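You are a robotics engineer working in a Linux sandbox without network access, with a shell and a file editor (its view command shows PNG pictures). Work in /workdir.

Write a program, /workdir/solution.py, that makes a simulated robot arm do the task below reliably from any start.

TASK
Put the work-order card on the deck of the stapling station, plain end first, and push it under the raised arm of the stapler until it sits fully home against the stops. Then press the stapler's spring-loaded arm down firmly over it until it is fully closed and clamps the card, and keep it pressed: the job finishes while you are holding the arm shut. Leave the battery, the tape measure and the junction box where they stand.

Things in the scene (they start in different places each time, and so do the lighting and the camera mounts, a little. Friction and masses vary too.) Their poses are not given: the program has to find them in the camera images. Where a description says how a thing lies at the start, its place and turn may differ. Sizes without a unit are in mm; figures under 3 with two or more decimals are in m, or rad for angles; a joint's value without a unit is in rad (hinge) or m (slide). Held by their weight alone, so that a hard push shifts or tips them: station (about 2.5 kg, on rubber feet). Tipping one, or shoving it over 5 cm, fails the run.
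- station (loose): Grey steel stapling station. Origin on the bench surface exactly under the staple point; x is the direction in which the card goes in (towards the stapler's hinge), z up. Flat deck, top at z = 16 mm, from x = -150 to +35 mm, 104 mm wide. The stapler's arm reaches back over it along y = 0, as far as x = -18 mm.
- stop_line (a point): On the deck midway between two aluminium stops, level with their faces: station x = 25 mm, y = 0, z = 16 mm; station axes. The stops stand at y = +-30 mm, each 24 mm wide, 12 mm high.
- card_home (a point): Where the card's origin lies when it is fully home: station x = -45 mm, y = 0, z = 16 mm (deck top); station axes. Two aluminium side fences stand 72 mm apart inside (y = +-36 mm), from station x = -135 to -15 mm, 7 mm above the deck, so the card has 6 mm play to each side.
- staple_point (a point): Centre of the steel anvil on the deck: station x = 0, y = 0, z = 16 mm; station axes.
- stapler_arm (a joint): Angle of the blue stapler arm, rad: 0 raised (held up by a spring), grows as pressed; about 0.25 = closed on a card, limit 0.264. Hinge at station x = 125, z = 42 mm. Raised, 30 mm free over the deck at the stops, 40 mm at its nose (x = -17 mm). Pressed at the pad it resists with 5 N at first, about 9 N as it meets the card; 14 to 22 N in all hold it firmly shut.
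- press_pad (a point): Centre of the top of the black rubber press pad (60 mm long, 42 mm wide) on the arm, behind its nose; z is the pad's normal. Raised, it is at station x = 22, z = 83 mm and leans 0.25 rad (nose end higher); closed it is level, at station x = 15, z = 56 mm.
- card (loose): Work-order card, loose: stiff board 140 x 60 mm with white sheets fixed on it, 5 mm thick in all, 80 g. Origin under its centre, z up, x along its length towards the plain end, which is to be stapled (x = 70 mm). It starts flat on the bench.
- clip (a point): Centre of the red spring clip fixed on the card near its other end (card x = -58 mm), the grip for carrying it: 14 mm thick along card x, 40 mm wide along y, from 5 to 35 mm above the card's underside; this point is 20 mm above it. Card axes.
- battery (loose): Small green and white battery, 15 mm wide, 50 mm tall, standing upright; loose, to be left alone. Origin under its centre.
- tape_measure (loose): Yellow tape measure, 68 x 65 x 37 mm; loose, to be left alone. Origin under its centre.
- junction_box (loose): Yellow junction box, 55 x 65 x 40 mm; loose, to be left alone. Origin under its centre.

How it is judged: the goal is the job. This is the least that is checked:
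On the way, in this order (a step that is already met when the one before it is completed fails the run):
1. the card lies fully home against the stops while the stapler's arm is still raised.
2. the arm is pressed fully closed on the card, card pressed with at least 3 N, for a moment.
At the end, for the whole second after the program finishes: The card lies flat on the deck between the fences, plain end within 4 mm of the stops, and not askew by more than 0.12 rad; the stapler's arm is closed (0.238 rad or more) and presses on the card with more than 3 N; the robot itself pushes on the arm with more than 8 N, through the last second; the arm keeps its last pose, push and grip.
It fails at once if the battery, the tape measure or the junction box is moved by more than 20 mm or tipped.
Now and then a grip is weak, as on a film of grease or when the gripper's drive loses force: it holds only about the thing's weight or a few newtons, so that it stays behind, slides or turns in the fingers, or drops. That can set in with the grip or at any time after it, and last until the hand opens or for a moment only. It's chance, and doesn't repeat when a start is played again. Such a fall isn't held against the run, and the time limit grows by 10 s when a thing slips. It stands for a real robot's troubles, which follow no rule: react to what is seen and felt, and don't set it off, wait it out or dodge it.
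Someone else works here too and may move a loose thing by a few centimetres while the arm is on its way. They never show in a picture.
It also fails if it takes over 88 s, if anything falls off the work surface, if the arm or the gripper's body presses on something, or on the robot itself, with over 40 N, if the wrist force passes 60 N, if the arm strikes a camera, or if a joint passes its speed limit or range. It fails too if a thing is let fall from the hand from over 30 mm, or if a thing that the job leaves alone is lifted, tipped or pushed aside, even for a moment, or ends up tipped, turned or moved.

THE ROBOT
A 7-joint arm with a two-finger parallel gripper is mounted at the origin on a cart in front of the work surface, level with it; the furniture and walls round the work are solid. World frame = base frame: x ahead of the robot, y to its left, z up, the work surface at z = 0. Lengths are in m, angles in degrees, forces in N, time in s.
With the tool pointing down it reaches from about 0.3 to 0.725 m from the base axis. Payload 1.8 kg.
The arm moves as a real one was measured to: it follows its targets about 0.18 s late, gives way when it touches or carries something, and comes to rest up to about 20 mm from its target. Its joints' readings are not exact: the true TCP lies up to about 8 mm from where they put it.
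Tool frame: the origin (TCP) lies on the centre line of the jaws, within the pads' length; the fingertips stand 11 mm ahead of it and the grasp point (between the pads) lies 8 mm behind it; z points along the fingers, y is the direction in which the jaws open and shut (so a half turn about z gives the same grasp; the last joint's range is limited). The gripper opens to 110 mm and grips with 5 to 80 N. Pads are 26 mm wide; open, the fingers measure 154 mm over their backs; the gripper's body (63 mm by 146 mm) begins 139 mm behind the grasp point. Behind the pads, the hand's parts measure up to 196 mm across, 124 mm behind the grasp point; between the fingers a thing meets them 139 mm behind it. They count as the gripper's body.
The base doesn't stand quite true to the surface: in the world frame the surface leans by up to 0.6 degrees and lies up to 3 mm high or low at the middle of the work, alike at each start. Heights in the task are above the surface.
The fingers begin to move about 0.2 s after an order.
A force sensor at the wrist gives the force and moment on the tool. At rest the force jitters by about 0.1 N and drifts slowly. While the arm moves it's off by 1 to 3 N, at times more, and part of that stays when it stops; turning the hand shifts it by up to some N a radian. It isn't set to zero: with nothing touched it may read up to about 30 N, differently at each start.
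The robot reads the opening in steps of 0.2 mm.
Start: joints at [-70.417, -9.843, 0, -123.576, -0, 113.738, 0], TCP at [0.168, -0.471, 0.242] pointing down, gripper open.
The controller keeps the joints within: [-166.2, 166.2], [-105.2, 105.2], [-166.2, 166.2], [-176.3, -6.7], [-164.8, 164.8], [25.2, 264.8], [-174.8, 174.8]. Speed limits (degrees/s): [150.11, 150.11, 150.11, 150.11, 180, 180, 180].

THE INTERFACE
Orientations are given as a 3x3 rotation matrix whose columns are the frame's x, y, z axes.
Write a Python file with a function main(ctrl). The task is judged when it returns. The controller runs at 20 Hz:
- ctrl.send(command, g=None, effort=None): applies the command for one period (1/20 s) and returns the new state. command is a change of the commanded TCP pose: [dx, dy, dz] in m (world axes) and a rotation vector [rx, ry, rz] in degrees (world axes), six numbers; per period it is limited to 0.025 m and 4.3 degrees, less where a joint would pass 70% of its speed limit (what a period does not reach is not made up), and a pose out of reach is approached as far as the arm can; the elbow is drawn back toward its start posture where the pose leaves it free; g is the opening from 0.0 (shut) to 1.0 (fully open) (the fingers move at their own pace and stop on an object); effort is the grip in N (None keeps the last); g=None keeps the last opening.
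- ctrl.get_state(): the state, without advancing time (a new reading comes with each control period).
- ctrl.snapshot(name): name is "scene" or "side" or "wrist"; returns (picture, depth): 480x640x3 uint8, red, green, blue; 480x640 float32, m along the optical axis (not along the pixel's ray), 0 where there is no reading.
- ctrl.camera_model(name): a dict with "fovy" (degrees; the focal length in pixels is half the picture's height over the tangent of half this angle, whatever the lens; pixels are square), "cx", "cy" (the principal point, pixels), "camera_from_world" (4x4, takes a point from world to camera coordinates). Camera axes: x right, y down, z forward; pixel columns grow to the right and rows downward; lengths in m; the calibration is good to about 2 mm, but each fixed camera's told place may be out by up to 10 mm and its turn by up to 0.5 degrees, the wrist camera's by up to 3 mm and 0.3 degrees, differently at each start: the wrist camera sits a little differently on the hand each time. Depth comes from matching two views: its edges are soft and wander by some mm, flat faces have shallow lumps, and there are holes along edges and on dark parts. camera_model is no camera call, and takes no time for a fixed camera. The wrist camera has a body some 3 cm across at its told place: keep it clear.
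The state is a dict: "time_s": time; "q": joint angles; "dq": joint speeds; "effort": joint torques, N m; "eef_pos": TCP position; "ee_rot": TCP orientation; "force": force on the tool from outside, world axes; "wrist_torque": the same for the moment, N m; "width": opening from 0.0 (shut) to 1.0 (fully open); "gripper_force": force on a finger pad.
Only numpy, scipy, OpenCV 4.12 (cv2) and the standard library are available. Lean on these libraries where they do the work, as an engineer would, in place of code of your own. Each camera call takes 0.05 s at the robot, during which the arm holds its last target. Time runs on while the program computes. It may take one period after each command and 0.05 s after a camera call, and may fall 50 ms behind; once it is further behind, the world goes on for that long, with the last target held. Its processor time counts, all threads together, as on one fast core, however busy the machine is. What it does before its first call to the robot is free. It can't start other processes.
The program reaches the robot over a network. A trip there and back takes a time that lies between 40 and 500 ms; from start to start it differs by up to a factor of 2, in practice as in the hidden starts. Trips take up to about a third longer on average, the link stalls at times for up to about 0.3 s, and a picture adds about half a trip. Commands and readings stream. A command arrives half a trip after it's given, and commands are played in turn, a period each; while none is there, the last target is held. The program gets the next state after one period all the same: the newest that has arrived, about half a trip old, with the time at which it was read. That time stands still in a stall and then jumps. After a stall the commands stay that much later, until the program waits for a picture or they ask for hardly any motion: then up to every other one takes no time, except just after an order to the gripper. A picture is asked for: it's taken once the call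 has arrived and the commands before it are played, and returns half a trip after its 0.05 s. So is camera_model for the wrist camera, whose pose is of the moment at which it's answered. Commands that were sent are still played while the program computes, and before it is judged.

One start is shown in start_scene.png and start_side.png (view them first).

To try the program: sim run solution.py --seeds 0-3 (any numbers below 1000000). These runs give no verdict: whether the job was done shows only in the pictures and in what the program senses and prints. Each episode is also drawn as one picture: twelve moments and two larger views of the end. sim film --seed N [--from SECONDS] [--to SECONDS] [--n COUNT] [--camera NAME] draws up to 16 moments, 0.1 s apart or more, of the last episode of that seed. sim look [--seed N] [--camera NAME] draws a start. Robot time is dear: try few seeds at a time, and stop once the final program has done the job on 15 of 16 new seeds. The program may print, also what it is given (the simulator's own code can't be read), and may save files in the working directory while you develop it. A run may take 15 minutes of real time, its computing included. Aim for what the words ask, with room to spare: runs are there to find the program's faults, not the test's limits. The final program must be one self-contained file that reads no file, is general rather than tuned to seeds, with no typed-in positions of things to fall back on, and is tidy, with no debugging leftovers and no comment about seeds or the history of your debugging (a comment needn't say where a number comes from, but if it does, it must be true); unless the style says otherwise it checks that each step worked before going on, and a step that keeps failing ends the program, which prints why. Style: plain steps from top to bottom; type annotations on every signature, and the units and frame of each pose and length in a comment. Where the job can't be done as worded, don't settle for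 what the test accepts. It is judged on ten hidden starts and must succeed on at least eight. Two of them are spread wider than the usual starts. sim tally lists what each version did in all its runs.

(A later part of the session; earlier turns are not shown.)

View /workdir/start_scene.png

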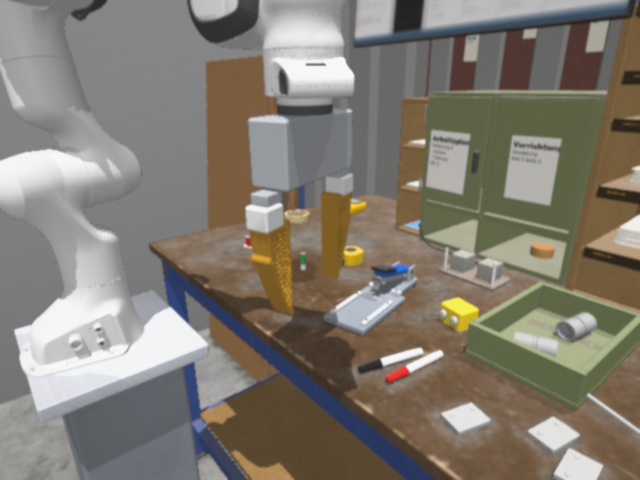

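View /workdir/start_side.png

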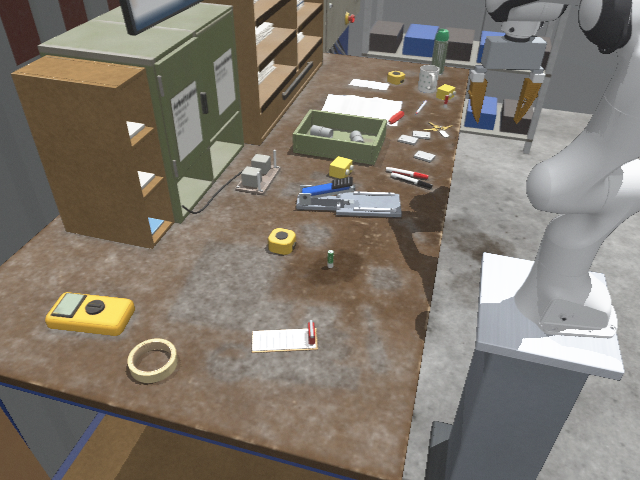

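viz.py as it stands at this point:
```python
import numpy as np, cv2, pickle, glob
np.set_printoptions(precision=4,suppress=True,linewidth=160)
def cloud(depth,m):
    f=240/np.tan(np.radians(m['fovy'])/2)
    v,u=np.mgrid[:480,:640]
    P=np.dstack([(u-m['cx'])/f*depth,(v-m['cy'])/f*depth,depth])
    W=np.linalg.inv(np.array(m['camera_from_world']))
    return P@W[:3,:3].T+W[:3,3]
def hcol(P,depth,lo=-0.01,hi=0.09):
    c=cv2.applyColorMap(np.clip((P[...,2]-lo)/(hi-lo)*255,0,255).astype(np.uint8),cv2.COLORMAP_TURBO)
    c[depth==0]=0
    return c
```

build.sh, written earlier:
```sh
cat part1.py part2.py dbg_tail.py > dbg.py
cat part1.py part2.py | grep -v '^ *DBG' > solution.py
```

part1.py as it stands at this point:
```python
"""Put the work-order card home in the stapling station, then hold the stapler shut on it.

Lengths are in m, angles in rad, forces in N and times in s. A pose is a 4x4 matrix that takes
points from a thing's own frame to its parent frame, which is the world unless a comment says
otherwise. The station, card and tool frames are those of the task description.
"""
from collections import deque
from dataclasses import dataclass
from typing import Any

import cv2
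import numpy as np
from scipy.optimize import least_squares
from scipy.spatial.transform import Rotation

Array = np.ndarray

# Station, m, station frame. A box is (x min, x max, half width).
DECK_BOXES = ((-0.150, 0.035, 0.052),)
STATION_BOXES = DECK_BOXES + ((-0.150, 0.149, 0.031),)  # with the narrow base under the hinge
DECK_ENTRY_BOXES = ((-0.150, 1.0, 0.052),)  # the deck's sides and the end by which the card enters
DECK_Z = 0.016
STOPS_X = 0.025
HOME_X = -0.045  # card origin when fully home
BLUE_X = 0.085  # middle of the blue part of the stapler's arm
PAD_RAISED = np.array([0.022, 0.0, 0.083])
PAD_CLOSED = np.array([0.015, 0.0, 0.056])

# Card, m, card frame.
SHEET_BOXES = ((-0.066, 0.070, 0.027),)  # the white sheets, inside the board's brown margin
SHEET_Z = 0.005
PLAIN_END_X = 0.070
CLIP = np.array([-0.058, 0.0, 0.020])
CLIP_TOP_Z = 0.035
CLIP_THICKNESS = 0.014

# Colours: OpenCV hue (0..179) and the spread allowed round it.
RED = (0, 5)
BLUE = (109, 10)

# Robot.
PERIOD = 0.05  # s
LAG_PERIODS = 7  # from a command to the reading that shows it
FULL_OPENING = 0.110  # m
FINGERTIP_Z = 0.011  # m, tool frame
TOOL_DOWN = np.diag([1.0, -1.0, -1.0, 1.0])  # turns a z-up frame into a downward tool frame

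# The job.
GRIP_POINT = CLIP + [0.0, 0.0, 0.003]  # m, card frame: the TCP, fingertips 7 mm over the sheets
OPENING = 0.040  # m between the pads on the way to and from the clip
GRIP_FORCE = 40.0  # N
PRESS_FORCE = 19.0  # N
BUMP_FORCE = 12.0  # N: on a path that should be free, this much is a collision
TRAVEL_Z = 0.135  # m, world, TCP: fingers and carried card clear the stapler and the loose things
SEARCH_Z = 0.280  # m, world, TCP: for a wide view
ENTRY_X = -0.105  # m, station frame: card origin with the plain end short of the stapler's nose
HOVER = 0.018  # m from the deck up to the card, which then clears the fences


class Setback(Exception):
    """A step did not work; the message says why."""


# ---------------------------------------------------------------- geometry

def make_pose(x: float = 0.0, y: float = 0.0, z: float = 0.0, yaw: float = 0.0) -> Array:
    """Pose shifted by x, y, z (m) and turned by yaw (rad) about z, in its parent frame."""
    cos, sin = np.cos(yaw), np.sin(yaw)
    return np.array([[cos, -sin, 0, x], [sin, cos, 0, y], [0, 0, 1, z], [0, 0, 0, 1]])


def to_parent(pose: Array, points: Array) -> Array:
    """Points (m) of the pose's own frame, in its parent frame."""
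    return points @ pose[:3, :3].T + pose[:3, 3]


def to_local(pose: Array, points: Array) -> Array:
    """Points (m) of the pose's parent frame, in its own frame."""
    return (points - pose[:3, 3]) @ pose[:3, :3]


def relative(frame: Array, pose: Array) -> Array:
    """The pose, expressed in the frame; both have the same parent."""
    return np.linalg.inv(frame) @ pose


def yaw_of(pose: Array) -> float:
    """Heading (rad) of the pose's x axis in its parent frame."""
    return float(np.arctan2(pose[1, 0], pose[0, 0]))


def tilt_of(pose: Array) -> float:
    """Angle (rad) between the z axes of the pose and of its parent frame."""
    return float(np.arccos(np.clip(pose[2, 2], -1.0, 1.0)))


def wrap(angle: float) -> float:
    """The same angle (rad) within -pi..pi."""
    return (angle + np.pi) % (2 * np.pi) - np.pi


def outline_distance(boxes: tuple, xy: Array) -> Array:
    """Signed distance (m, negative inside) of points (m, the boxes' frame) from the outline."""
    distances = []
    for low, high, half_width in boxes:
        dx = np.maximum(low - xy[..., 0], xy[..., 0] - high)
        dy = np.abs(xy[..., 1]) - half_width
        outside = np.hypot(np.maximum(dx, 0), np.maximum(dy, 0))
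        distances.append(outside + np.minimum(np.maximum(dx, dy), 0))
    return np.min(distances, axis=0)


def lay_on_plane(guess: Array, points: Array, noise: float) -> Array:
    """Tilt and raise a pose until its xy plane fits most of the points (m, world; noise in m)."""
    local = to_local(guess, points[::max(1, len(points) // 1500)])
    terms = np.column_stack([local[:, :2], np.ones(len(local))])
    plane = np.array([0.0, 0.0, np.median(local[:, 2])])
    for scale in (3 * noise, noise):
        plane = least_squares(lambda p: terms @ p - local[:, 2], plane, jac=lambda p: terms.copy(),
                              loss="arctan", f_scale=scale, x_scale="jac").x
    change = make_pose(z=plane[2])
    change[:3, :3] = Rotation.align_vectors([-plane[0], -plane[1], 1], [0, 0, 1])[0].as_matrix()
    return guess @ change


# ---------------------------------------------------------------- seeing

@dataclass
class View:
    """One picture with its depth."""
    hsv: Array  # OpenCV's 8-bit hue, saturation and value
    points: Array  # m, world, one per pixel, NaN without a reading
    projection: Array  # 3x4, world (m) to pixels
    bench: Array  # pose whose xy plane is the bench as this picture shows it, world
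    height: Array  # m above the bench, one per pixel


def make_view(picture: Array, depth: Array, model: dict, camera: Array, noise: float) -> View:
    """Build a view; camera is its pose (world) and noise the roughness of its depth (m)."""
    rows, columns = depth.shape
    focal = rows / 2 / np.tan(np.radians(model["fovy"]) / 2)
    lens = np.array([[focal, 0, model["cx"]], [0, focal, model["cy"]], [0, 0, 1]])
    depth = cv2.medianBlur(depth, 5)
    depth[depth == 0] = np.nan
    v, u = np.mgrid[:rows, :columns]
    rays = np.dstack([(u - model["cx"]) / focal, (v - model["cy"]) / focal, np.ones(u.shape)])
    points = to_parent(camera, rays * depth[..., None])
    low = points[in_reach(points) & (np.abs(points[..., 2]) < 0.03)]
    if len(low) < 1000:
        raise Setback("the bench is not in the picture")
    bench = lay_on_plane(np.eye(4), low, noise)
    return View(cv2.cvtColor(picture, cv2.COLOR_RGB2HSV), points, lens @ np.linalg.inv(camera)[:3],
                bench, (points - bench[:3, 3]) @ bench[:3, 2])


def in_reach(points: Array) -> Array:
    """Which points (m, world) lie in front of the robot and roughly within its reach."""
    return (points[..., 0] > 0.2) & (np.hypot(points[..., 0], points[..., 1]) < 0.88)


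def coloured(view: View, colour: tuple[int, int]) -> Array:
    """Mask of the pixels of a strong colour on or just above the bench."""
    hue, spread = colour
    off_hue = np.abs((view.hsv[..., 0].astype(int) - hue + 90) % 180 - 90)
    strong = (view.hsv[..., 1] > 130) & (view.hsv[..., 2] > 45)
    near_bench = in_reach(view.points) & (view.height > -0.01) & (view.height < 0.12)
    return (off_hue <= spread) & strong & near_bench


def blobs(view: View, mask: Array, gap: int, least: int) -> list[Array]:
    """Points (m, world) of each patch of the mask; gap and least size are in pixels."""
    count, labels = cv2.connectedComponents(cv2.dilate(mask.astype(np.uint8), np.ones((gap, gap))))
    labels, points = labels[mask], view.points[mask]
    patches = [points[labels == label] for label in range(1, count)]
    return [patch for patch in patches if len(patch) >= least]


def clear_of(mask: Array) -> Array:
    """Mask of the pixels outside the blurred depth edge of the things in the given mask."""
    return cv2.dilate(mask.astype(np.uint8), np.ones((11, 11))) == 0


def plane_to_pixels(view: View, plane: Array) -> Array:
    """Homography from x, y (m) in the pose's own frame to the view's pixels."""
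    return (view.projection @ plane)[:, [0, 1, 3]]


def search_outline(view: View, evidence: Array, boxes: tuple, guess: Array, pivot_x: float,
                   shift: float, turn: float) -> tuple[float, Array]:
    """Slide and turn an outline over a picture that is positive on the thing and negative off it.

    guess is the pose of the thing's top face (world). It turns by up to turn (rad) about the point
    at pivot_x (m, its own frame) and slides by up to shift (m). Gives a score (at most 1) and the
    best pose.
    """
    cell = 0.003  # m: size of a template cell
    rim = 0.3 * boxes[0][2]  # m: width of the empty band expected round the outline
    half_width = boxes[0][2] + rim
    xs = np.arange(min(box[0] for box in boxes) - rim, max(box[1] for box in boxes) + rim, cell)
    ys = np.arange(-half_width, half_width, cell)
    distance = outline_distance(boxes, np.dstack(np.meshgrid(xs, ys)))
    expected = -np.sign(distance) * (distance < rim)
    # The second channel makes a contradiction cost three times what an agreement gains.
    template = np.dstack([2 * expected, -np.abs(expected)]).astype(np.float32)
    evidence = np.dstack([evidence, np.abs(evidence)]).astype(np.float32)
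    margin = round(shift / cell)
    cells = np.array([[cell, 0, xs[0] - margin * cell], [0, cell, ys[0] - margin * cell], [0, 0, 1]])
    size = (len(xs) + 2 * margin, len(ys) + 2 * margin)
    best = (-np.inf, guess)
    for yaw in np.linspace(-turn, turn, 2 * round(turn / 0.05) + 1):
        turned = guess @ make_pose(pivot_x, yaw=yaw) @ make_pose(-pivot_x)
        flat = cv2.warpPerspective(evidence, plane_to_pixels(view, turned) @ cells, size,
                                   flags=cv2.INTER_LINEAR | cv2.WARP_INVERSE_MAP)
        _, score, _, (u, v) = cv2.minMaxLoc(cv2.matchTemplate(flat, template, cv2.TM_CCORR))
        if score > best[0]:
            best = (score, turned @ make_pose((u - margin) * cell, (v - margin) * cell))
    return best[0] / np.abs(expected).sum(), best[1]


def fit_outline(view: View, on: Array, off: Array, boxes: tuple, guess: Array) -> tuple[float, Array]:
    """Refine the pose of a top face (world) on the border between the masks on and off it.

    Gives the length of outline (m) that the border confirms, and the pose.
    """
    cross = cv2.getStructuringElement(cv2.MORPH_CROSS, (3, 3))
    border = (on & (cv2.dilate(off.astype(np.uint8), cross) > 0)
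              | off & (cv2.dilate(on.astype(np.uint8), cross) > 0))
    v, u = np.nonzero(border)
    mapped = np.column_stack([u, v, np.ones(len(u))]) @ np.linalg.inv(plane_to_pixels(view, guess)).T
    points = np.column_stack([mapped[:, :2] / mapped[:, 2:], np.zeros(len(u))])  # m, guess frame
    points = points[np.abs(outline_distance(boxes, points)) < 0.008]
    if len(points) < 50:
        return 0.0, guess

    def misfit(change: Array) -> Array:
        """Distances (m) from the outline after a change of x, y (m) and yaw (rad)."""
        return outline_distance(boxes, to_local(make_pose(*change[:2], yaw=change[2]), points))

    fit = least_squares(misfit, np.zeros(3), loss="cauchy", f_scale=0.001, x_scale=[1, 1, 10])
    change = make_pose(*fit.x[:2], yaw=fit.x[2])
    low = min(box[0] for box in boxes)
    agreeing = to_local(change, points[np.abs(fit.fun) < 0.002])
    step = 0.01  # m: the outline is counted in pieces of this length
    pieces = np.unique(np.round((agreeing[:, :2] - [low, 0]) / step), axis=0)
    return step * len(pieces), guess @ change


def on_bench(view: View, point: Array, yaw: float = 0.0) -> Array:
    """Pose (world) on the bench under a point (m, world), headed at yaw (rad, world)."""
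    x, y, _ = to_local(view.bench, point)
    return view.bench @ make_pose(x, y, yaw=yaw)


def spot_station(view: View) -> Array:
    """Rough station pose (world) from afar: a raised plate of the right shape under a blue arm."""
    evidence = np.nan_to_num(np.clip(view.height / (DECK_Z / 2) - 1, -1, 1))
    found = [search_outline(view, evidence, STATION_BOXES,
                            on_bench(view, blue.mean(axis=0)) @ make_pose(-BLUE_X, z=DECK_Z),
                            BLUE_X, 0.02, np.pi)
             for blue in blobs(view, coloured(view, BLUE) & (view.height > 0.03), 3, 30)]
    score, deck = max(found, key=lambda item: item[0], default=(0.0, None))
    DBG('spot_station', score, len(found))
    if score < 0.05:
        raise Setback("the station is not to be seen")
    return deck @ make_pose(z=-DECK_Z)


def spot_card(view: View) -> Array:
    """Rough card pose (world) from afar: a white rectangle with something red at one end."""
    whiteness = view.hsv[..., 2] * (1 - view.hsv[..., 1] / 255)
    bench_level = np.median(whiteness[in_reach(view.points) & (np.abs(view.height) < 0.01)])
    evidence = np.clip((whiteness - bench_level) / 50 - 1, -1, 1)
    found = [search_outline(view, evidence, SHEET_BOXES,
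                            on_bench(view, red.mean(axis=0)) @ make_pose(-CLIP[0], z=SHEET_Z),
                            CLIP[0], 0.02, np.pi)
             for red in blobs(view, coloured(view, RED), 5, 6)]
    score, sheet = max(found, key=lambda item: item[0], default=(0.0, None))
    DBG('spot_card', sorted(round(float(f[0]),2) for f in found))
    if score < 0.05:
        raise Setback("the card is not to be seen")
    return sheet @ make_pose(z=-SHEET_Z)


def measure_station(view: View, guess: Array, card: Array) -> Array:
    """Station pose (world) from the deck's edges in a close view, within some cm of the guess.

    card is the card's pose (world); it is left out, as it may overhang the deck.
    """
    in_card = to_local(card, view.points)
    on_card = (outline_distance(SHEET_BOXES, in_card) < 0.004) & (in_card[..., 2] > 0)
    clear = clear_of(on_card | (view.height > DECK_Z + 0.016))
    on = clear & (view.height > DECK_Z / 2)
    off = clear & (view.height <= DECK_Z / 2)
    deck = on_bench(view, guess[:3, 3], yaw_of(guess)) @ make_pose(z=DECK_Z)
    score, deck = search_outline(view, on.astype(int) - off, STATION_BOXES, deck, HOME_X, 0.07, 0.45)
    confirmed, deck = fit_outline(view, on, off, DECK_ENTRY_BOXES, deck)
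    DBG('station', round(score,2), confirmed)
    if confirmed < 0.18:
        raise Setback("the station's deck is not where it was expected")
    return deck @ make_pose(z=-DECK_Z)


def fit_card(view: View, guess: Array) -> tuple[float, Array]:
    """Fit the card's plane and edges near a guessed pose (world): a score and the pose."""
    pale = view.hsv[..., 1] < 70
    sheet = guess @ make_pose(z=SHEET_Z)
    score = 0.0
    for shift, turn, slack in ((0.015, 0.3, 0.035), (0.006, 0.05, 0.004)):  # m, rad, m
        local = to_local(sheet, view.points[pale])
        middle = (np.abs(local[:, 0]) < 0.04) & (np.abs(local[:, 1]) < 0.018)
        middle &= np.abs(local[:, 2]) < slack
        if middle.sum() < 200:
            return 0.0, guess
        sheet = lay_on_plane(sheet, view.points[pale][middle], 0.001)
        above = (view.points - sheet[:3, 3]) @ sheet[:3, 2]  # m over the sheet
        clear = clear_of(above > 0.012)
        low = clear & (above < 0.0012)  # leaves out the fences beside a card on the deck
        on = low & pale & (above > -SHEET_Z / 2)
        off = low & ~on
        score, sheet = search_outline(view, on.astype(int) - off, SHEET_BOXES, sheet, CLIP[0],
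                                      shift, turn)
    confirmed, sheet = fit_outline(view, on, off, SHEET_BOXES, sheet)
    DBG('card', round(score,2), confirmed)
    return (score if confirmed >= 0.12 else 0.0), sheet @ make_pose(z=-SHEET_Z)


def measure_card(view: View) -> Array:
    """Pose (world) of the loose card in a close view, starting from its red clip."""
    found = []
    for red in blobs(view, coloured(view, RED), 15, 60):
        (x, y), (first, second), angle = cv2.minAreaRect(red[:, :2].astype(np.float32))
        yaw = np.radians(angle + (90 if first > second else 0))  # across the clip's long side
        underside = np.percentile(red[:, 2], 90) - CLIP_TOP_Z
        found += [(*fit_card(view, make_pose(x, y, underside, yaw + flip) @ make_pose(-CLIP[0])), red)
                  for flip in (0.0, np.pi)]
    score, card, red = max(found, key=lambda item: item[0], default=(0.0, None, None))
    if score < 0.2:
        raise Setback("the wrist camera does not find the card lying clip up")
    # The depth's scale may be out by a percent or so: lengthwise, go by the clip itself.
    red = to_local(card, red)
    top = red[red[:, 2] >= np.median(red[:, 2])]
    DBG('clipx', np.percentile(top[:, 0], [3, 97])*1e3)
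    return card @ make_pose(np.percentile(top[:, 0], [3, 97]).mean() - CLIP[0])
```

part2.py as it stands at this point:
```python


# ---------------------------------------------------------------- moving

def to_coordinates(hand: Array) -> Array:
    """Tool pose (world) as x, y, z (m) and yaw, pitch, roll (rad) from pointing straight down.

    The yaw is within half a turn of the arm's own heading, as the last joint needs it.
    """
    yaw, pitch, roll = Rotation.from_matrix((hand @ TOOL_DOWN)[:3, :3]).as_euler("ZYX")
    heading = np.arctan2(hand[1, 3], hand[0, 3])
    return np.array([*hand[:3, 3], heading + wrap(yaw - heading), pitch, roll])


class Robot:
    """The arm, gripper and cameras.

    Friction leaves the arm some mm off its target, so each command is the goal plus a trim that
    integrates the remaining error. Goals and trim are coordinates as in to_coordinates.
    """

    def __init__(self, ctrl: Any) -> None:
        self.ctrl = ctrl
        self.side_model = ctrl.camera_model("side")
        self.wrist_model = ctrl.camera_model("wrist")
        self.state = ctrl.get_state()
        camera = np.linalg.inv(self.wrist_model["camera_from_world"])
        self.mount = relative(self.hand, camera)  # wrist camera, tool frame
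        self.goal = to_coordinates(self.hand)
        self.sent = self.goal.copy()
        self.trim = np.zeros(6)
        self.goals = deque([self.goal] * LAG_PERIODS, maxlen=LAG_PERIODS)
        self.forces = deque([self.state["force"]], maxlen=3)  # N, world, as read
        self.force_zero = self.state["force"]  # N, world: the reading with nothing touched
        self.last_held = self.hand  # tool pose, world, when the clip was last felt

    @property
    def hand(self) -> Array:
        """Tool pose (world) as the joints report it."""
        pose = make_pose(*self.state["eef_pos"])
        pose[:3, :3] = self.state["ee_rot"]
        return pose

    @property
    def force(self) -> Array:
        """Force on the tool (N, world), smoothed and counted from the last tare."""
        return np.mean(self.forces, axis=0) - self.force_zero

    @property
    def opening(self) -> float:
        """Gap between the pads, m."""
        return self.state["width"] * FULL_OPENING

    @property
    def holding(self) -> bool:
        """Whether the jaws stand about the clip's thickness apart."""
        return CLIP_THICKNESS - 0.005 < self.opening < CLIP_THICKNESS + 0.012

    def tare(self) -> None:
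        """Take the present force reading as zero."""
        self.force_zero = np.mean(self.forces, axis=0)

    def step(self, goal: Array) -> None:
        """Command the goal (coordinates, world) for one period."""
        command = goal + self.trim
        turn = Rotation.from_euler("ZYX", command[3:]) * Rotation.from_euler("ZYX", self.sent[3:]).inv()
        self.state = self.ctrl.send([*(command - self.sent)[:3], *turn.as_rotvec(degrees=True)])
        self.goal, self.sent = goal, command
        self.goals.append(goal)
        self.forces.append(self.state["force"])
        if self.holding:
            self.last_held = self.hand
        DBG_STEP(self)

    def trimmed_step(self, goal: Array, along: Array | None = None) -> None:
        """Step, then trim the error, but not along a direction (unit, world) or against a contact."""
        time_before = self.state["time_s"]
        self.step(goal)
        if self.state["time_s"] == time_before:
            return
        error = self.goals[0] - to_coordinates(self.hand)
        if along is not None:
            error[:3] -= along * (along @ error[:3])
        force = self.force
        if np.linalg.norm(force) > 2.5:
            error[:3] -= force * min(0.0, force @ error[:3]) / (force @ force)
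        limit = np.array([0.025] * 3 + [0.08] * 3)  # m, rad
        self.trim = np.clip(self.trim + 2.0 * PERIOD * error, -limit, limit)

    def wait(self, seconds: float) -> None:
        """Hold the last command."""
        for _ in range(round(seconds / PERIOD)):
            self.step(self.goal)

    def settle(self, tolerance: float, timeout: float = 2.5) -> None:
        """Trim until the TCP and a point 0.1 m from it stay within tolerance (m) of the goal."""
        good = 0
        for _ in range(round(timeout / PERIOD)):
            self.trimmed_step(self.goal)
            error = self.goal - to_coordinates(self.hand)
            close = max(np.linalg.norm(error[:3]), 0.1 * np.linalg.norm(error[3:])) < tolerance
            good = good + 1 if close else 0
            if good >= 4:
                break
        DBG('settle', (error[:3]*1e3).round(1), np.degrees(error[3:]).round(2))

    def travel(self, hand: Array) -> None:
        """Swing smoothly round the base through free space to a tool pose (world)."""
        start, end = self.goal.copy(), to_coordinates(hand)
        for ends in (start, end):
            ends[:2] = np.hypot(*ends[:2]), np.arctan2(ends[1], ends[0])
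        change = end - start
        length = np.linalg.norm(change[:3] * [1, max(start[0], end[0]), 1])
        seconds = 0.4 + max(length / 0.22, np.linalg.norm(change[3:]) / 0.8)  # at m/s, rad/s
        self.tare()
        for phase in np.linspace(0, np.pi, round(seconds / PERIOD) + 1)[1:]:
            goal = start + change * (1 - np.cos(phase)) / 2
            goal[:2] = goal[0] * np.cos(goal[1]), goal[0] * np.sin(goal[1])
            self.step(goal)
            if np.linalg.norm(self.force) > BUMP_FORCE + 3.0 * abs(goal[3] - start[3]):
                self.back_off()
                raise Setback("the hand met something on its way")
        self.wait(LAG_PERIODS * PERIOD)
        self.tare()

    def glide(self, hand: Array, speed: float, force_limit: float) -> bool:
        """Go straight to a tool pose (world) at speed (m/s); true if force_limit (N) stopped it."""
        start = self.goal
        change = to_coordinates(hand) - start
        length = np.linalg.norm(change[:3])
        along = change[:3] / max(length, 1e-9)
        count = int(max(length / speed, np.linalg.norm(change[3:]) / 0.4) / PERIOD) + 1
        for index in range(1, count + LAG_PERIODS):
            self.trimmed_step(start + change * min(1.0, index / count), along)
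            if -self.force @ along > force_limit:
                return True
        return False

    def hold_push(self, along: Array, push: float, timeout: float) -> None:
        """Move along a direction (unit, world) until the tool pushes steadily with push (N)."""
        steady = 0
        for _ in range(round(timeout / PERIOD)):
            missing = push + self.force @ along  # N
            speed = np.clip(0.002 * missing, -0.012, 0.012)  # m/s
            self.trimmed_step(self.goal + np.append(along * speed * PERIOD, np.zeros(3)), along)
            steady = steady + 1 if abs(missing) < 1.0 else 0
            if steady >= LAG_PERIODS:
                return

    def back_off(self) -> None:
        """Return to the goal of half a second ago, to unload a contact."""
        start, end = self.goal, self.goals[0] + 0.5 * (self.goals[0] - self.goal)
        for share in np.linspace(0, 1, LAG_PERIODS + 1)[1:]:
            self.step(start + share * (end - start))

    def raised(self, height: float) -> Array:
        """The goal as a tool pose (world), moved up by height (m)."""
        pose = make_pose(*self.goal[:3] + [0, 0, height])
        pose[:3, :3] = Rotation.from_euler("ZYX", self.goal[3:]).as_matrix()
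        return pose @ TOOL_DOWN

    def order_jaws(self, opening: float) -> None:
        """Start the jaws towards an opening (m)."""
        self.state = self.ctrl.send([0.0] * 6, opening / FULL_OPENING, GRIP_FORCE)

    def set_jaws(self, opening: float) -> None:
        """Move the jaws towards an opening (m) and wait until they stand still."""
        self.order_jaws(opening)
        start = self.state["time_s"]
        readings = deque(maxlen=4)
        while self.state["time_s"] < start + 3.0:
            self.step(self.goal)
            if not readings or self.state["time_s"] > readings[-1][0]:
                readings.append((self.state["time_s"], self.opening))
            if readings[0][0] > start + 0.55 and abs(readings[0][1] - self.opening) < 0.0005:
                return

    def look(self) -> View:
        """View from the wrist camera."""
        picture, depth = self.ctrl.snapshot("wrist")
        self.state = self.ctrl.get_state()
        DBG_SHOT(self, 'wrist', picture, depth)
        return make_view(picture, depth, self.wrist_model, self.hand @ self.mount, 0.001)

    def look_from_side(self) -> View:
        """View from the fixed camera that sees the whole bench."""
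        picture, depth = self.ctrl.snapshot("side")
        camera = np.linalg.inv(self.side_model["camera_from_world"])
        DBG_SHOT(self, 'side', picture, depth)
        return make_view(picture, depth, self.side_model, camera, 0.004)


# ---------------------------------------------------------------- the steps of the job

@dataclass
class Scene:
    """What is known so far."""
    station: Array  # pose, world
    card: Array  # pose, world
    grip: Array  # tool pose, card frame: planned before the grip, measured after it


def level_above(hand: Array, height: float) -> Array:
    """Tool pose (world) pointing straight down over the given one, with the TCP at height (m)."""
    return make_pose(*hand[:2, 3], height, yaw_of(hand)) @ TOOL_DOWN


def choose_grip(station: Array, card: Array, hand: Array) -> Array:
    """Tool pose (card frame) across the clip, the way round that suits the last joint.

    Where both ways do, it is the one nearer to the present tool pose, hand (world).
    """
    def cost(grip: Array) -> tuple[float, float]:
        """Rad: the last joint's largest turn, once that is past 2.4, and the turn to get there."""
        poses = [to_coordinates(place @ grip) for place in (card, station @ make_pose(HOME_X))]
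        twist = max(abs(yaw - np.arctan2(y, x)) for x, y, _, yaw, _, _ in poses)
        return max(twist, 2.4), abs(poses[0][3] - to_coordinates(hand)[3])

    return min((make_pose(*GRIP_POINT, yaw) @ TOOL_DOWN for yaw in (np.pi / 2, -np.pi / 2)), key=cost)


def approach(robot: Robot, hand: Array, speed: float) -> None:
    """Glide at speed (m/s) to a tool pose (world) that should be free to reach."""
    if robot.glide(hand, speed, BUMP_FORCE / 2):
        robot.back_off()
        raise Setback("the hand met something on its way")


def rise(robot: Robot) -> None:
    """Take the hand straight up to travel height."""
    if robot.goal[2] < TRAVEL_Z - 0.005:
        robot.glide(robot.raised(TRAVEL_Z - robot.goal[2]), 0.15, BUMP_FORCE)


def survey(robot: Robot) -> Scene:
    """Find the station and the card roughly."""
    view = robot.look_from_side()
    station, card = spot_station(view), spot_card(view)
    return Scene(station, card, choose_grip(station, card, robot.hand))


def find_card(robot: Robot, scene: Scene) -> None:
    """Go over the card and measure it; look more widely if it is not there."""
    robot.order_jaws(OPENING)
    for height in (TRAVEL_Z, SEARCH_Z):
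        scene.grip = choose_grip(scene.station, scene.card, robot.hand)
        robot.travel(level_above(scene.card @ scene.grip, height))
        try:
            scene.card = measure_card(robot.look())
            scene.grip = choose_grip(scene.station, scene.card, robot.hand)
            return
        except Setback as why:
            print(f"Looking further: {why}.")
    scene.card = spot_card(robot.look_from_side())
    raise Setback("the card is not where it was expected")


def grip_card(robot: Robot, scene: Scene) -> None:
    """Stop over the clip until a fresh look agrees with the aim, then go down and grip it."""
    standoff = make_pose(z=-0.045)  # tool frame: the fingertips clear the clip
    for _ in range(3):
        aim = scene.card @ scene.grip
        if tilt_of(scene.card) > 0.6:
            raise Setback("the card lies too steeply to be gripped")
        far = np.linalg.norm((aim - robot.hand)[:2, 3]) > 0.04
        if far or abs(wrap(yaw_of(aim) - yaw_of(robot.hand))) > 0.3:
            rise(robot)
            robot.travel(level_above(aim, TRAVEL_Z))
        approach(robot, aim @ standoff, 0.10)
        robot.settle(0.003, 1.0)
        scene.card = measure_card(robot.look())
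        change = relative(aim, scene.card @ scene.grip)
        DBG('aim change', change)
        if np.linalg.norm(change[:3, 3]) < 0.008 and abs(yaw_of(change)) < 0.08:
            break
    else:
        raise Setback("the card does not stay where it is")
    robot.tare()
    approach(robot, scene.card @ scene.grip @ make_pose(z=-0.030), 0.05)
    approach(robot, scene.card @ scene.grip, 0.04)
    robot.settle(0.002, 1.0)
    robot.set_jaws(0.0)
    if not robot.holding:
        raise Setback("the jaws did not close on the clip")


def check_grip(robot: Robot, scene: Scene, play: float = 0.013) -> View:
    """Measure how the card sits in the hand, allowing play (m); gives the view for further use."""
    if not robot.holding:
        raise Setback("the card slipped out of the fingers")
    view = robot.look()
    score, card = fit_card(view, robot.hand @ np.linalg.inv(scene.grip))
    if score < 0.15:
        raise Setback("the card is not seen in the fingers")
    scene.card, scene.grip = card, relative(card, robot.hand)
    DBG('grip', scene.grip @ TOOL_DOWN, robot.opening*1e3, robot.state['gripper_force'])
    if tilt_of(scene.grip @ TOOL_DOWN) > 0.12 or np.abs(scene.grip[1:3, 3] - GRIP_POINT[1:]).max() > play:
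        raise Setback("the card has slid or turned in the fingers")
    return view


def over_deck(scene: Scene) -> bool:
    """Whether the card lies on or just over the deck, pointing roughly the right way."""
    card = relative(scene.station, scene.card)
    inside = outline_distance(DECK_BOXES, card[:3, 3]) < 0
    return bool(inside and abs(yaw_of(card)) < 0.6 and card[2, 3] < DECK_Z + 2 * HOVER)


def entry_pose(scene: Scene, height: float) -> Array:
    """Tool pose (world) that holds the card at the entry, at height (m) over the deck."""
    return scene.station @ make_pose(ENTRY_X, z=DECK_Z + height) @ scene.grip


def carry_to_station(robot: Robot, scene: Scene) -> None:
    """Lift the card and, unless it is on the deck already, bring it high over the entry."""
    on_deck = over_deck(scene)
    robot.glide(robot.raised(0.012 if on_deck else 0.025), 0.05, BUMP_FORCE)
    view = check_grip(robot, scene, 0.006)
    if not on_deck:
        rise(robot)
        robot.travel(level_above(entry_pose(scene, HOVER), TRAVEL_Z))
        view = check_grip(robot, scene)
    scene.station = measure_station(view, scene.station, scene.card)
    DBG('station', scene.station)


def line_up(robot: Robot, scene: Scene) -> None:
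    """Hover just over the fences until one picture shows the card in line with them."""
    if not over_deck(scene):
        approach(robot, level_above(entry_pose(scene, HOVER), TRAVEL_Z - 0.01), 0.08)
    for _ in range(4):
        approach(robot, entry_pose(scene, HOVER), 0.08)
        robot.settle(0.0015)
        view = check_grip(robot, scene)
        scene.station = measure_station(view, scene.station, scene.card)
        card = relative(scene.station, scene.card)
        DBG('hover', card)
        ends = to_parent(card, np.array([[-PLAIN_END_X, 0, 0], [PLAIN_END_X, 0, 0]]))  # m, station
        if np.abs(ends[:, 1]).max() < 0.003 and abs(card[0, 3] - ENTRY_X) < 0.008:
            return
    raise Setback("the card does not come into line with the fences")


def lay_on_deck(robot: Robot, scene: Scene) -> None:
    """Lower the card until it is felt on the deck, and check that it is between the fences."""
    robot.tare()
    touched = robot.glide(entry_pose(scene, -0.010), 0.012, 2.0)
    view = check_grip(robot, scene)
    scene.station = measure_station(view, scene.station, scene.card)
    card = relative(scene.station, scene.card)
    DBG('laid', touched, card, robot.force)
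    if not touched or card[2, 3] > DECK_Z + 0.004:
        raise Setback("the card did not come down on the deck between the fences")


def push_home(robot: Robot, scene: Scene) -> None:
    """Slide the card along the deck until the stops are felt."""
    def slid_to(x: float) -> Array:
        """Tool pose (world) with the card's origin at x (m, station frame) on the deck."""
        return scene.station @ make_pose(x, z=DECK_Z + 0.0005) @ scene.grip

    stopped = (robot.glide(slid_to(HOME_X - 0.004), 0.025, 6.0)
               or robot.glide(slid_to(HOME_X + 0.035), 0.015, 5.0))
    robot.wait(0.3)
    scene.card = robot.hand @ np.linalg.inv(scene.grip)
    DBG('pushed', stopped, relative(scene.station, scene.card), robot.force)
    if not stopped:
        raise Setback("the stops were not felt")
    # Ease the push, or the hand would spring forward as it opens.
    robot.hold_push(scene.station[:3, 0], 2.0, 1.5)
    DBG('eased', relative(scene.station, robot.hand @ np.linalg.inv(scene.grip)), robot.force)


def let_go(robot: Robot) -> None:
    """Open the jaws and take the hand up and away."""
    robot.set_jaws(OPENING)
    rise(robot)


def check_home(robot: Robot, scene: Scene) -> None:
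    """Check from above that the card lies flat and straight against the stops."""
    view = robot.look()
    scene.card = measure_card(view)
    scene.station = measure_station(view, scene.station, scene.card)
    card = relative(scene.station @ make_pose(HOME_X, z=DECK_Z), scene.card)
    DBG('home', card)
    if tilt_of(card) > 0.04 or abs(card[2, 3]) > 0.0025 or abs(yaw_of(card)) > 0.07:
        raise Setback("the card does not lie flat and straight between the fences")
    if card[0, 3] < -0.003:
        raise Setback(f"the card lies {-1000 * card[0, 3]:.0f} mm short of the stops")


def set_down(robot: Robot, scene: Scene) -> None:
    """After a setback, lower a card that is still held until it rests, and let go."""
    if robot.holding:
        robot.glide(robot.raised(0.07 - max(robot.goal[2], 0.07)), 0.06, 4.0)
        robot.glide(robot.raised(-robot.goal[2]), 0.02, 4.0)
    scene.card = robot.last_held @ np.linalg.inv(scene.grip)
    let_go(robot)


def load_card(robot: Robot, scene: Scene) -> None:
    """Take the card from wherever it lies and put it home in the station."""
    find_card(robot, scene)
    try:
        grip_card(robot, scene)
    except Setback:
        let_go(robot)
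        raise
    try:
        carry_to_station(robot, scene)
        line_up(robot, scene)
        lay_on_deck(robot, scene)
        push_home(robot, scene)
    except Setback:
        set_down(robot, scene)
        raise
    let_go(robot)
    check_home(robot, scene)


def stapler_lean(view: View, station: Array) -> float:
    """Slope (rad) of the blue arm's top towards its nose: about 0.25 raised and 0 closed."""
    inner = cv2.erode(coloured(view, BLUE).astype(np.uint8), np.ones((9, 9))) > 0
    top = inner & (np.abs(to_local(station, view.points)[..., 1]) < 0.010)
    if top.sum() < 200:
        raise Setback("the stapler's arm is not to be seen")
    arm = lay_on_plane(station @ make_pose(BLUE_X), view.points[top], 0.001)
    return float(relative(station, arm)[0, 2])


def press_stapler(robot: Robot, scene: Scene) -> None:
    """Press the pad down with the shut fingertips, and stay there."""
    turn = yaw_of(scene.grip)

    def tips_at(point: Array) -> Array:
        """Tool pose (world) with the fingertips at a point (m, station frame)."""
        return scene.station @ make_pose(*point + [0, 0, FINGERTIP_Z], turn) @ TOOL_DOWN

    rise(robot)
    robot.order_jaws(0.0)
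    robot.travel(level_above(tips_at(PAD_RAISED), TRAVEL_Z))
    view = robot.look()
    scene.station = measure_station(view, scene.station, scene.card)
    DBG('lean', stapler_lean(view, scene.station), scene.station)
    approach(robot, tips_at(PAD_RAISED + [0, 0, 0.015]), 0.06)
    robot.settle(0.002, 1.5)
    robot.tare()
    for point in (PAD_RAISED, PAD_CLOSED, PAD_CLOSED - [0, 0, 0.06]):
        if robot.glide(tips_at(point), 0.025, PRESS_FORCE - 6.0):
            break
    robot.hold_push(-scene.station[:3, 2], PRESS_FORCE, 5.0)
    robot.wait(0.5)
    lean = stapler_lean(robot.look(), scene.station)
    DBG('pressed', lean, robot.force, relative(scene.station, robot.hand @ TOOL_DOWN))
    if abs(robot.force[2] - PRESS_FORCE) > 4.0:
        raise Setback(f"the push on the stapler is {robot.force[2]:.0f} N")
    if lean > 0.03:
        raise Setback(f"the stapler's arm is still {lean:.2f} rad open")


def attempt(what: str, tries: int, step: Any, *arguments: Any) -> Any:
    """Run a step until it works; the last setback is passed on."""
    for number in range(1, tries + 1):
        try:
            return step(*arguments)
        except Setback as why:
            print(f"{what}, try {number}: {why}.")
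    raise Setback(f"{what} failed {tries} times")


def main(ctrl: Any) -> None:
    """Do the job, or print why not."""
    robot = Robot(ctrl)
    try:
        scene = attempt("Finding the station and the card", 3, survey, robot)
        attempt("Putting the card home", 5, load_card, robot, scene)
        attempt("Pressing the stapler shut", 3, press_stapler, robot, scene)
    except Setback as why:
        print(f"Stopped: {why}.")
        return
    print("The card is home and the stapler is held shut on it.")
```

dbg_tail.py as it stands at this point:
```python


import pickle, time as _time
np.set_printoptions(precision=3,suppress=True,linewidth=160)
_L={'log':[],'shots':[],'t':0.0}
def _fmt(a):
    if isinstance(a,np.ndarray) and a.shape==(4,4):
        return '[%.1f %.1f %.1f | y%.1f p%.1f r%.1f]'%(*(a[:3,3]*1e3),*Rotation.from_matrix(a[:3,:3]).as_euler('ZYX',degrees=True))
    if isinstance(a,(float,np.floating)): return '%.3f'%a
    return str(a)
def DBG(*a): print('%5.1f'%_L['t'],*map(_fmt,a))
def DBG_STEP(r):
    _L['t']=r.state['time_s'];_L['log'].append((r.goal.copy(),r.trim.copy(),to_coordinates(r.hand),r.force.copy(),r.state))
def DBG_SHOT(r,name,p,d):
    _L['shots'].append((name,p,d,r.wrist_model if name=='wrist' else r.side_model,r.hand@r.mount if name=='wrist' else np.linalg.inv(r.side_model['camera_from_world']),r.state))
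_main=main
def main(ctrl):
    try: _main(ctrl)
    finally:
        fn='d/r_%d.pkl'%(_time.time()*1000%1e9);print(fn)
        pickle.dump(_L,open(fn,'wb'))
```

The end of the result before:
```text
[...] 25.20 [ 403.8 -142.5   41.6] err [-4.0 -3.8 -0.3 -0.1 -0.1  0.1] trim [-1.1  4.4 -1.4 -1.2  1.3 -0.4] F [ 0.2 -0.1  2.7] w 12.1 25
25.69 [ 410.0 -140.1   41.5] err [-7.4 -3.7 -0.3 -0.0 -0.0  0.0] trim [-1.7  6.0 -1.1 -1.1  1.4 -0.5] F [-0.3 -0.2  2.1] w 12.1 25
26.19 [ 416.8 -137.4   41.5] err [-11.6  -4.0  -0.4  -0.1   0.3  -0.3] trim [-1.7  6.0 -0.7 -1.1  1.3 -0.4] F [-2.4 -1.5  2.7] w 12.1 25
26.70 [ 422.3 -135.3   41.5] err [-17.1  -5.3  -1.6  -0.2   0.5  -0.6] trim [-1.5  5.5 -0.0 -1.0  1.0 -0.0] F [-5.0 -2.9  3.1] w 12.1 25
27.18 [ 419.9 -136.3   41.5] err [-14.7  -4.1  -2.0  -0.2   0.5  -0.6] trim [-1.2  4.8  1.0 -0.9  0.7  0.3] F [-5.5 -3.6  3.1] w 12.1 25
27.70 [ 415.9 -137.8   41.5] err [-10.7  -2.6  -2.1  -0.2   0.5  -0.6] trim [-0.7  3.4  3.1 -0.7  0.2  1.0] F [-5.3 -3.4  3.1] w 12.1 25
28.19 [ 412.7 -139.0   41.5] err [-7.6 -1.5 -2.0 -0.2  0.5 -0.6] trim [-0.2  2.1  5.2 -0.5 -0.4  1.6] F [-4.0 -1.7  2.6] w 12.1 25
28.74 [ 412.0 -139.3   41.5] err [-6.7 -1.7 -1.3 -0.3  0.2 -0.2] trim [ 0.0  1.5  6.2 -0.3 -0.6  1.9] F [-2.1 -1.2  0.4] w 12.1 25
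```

```bash
cd /workdir; python3 - <<'E'
s=open('part1.py').read()
s=s.replace('''    evidence = np.clip((whiteness - bench_level) / 50 - 1, -1, 1)
''','''    red_mask = coloured(view, RED)
    evidence = np.clip(2 * (whiteness / bench_level - 1.8), -1, 1) * ~red_mask
    DBG('level', bench_level)
''').replace("for red in blobs(view, coloured(view, RED), 5, 6)]","for red in blobs(view, red_mask, 5, 6)]")
s=s.replace('''    if score < 0.05:
        raise Setback("the card''','''    if score < -0.1:
        raise Setback("the card''').replace('''    if score < 0.05:
        raise Setback("the station''','''    if score < -0.1:
        raise Setback("the station''')
s=s.replace("DBG('card', round(score,2), confirmed)","DBG2('card', round(score,2), confirmed)").replace("DBG('clipx'","DBG2('clipx'").replace("DBG('station', round","DBG2('station', round")
open('part1.py','w').write(s)
s=open('part2.py').read()
s=s.replace('''    robot.hold_push(scene.station[:3, 0], 2.0, 1.5)
''','''    robot.glide(robot.shifted(-0.007 * scene.station[:3, 0]), 0.03, BUMP_FORCE)
''')
s=s.replace('''    def raised(self, height: float) -> Array:
        """The goal as a tool pose (world), moved up by height (m)."""
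        pose = make_pose(*self.goal[:3] + [0, 0, height])
''','''    def shifted(self, offset: Array) -> Array:
        """The goal as a tool pose (world), moved by an offset (m, world)."""
        pose = make_pose(*self.goal[:3] + offset)
''')
import re
s=s.replace("robot.raised(TRAVEL_Z - robot.goal[2])","robot.shifted(UP * (TRAVEL_Z - robot.goal[2]))")
s=s.replace("robot.raised(0.012 if on_deck else 0.025)","robot.shifted(UP * (0.012 if on_deck else 0.025))")
s=s.replace("robot.raised(0.07 - max(robot.goal[2], 0.07))","robot.shifted(UP * min(0.0, 0.07 - robot.goal[2]))")
s=s.replace("robot.raised(-robot.goal[2])","robot.shifted(UP * -robot.goal[2])")
s=s.replace("abs(missing) < 1.0","abs(missing) < 1.5")
s=s.replace("DBG('settle'","DBG2('settle'")
open('part2.py','w').write(s)
s=open('part1.py').read()
s=s.replace("TOOL_DOWN = ","UP = np.array([0.0, 0.0, 1.0])  # world\nTOOL_DOWN = ",1)
open('part1.py','w').write(s)
s=open('dbg_tail.py').read()
s=s.replace("def DBG_STEP","def DBG2(*a): _L.setdefault('txt',[]).append(' '.join(['%5.1f'%_L['t'],*map(_fmt,a)]))\ndef DBG_STEP")
open('dbg_tail.py','w').write(s)
E
sh build.sh
cat > an5.py <<'E'
from viz import *
exec(open('dbg.py').read())
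for fn in sorted(glob.glob('d/r_*')):
    name,im,d,m,cam,st=pickle.load(open(fn,'rb'))['shots'][0]
    v=make_view(im,d,m,cam,.004);DBG(fn,spot_station(v),spot_card(v))
E
python3 an5.py; sim run dbg.py --seeds 4-8
```

```text
  0.0 spot_station 0.341 1
  0.0 level 88.196
  0.0 spot_card [-0.25, 0.63]
  0.0 d/r_214941980.pkl [497.5 -100.5 -1.3 | y20.0 p0.4 r-0.3] [647.0 252.4 -4.6 | y-20.0 p0.1 r-0.5]
  0.0 spot_station 0.341 1
  0.0 level 88.196
  0.0 spot_card [-0.25, 0.63]
  0.0 d/r_215119673.pkl [497.5 -100.5 -1.3 | y20.0 p0.4 r-0.3] [647.0 252.4 -4.6 | y-20.0 p0.1 r-0.5]
  0.0 spot_station 0.426 1
  0.0 level 82.804
  0.0 spot_card [-0.18, 0.55]
  0.0 d/r_215120332.pkl [599.0 133.3 -13.0 | y-20.0 p-0.3 r0.1] [524.2 -281.0 -13.6 | y-68.6 p-0.1 r0.3]
  0.0 spot_station 0.261 1
  0.0 level 86.896
  0.0 spot_card [-0.26, 0.68]
  0.0 d/r_215122944.pkl [452.1 -162.4 8.8 | y8.6 p-0.0 r-0.8] [586.9 182.3 4.5 | y-28.6 p-0.5 r-0.6]
seed 4: ran (40.47 s, 1.1 s of it while the program computed)
  peaks (forces smoothed over 0.04 s; joint_speed as a share of its limit): {'wrist_N': 20.84, 'joint_speed': 0.28}
  printed:
      0.0 spot_station 0.344 1
      0.0 level 84.000
      0.0 spot_card [-0.29, 0.6]
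      6.3 aim change [-2.6 0.4 -1.4 | y-0.0 p-0.7 r0.1]
     11.0 grip [-55.0 -1.8 26.3 | y-90.3 p0.5 r0.7] 11.414 39.996
     15.1 grip [-54.8 -1.3 26.1 | y-90.4 p0.2 r0.8] 11.414 39.996
     15.1 station [594.0 141.1 -1.5 | y-18.7 p-0.7 r-0.4]
     19.6 grip [-55.4 -1.3 26.2 | y-90.4 p0.3 r0.7] 11.414 39.996
     19.6 hover [-99.6 -0.4 35.3 | y-0.5 p-0.6 r-0.1]
     22.4 grip [-56.1 -1.3 26.2 | y-90.4 p0.4 r0.5] 11.414 39.999
     22.4 laid True [-103.1 -1.1 16.7 | y-0.0 p-0.3 r-0.0] [-0.508  0.257  2.943]
     27.0 pushed True [-44.2 -1.0 15.3 | y0.0 p0.8 r-0.3] [-6.568  1.845  4.113]
     27.6 eased [-44.3 -1.0 15.3 | y0.0 p0.8 r-0.3] [-6.344  0.89   4.007]
     29.3 home [0.2 0.6 0.4 | y-0.5 p0.1 r-0.1]
     31.1 lean 0.247 [593.6 138.0 -2.6 | y-18.6 p-0.7 r-0.6]
     38.8 pressed 0.003 [-1.926  0.948 20.487] [15.7 1.6 67.4 | y-90.4 p0.2 r0.2]
    The card is home and the stapler is held shut on it.
    d/r_215204682.pkl
seed 5: ran (44.8 s, 1.27 s of it while the program computed)
  peaks (forces smoothed over 0.04 s; joint_speed as a share of its limit): {'wrist_N': 19.41, 'joint_speed': 0.23}
  printed:
      0.0 spot_station 0.317 1
      0.0 level 96.212
      0.0 spot_card [-0.34, 0.67]
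      8.9 aim change [1.2 -1.1 -1.3 | y-0.4 p0.2 r-0.1]
     13.5 grip [-58.2 -1.7 20.9 | y90.2 p-0.1 r-0.1] 11.880 39.999
     18.8 grip [-58.7 -1.8 20.6 | y90.1 p-0.4 r-0.3] 11.880 39.999
     18.8 station [451.9 -173.8 -0.4 | y-9.4 p-0.1 r-1.1]
     23.3 grip [-58.4 -1.8 20.7 | y90.2 p-0.1 r-0.2] 11.880 39.999
     23.3 hover [-102.8 -3.3 34.3 | y-0.4 p-0.3 r-0.0]
     25.0 grip [-58.2 -1.8 20.7 | y90.2 p-0.1 r-0.2] 11.880 39.999
     25.0 hover [-105.0 -1.0 33.7 | y0.0 p-0.1 r-0.1]
     27.6 grip [-59.1 -1.8 20.8 | y90.2 p0.3 r0.0] 11.880 40.001
     27.6 laid True [-103.5 -1.3 16.5 | y0.0 p-0.2 r0.2] [-1.304  0.16   4.155]
     31.9 pushed True [-44.9 0.0 16.2 | y-0.1 p0.2 r0.1] [-6.739  2.323  7.7  ]
     32.5 eased [-45.0 -0.2 16.2 | y0.0 p0.2 r0.0] [-4.539  2.504  4.822]
     34.3 home [-0.3 0.7 0.4 | y0.5 p-0.1 r-0.6]
     36.1 lean 0.249 [452.7 -174.2 -0.0 | y-9.5 p-0.2 r-1.0]
     43.1 pressed 0.002 [-0.731  1.308 19.137] [17.0 0.1 67.9 | y90.1 p0.1 r-0.2]
    The card is home and the stapler is held shut on it.
    d/r_215203292.pkl
seed 6: ran (39.48 s, 1.15 s of it while the program computed)
  peaks (forces smoothed over 0.04 s; joint_speed as a share of its limit): {'wrist_N': 20.42, 'joint_speed': 0.26}
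  printed:
      0.0 spot_station 0.429 1
      0.0 level 87.788
      0.0 spot_card [-0.25, 0.58]
      6.3 aim change [-2.5 0.8 -1.0 | y-0.1 p-0.5 r-0.1]
     10.9 grip [-53.7 -1.1 22.1 | y-90.2 p-0.1 r0.1] 11.880 40.000
     15.9 grip [-53.6 -1.2 22.2 | y-90.0 p-0.0 r-0.0] 11.880 40.000
     15.9 station [514.2 182.0 2.6 | y-5.2 p-0.5 r-0.3]
     19.2 grip [-53.6 -1.1 22.1 | y-90.2 p0.1 r0.0] 11.880 40.000
     19.2 hover [-102.0 0.3 33.1 | y0.2 p0.2 r-0.1]
     21.7 grip [-54.6 -1.0 22.2 | y-90.2 p0.2 r-0.1] 11.880 40.000
     21.7 laid True [-102.4 -0.8 16.6 | y-0.1 p-0.3 r-0.1] [-0.151 -0.287  2.405]
     26.5 pushed True [-44.8 -1.1 15.4 | y0.2 p0.7 r-0.5] [-6.731  1.147  4.272]
     27.0 eased [-44.9 -1.0 15.4 | y0.2 p0.7 r-0.5] [-6.899  1.102  4.283]
     28.8 home [-0.2 0.5 0.4 | y-0.3 p-0.1 r0.0]
     30.5 lean 0.251 [514.2 178.9 1.2 | y-5.0 p-0.6 r-0.7]
     37.8 pressed 0.003 [-1.653  2.203 19.324] [15.8 2.0 65.1 | y-90.2 p0.1 r0.2]
    The card is home and the stapler is held shut on it.
    d/r_215200513.pkl
seed 7: ran (42.92 s, 1.31 s of it while the program computed)
  peaks (forces smoothed over 0.04 s; joint_speed as a share of its limit): {'wrist_N': 20.03, 'joint_speed': 0.24}
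  printed:
      0.0 spot_station 0.190 1
      0.0 level 104.776
      0.0 spot_card [-0.46, 0.75]
      8.8 aim change [-2.5 0.3 -1.1 | y-0.1 p-0.6 r-0.2]
     13.4 grip [-55.5 -0.4 26.0 | y-90.4 p0.4 r1.1] 11.181 39.997
     18.9 grip [-54.8 -0.7 25.8 | y-90.2 p0.4 r1.2] 11.181 39.997
     18.9 station [462.0 -258.6 1.7 | y-12.2 p0.1 r-0.9]
     21.8 grip [-55.2 -0.7 25.8 | y-90.2 p0.4 r1.2] 11.181 39.997
     21.8 hover [-104.5 -3.3 33.1 | y-0.4 p0.2 r-0.3]
     23.4 grip [-55.5 -0.8 25.9 | y-90.2 p0.4 r1.1] 11.181 39.997
     23.4 hover [-104.5 -0.1 33.1 | y0.0 p-0.0 r0.1]
     25.8 grip [-56.3 -0.5 25.7 | y-90.5 p0.0 r0.8] 11.181 39.999
     25.8 laid True [-105.8 0.6 16.7 | y0.4 p-0.3 r0.3] [-1.075  0.461  3.218]
     30.2 pushed True [-45.9 -1.0 16.1 | y-0.2 p0.7 r0.3] [-6.942  0.144  6.122]
     30.7 eased [-45.9 -1.0 16.0 | y-0.2 p0.7 r0.3] [-6.798 -0.078  6.324]
     32.5 home [-0.5 -0.2 0.3 | y-1.3 p-0.0 r0.2]
     34.1 lean 0.250 [463.8 -260.3 2.8 | y-12.1 p0.0 r-0.8]
     41.3 pressed 0.001 [-2.883  2.7   19.602] [15.8 0.0 63.8 | y-90.7 p-0.0 r0.0]
    The card is home and the stapler is held shut on it.
    d/r_215207171.pkl
seed 8: ran (39.33 s, 1.0 s of it while the program computed)
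  peaks (forces smoothed over 0.04 s; joint_speed as a share of its limit): {'wrist_N': 18.43, 'joint_speed': 0.28}; upsets: ['card was moved 16 mm at 2.9 s']
  printed:
      0.0 spot_station 0.389 1
      0.0 level 93.741
      0.0 spot_card [-0.29, 0.6]
      5.9 aim change [-2.5 -0.7 -1.2 | y-0.2 p0.1 r0.0]
     10.4 grip [-55.5 -0.9 22.3 | y-90.0 p-0.1 r0.2] 11.880 39.999
     14.7 grip [-55.1 -1.1 22.4 | y-89.9 p0.0 r0.1] 11.880 39.999
     14.7 station [575.8 270.8 0.4 | y13.5 p-0.2 r-0.7]
     19.4 grip [-55.4 -1.0 22.3 | y-90.0 p-0.2 r0.2] 11.880 39.999
     19.4 hover [-101.9 -2.6 34.9 | y-0.1 p-0.1 r0.1]
     22.2 grip [-56.6 -1.1 22.4 | y-89.9 p-0.0 r0.0] 11.880 39.999
     22.2 laid True [-105.1 -1.6 16.4 | y-0.3 p-0.2 r-0.1] [-0.824 -0.836  2.974]
     26.5 pushed True [-45.4 -0.3 15.7 | y-0.0 p0.8 r-0.2] [-6.031 -1.543  4.342]
     27.0 eased [-45.5 -0.3 15.6 | y-0.0 p0.9 r-0.2] [-6.047 -1.474  4.268]
     28.8 home [-0.7 1.0 0.4 | y0.1 p-0.0 r0.1]
     30.4 lean 0.246 [577.1 269.8 0.9 | y13.2 p-0.2 r-0.8]
     37.8 pressed 0.004 [ 1.408  2.801 18.428] [17.0 1.4 65.6 | y-89.8 p0.1 r0.6]
    The card is home and the stapler is held shut on it.
    d/r_215229481.pkl
seed 4 drawn, picture: /workdir/pics/film_13_4.png
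seed 5 drawn, picture: /workdir/pics/film_13_5.png
seed 6 drawn, picture: /workdir/pics/film_13_6.png
seed 7 drawn, picture: /workdir/pics/film_13_7.png
seed 8 drawn, picture: /workdir/pics/film_13_8.png
5 run
```

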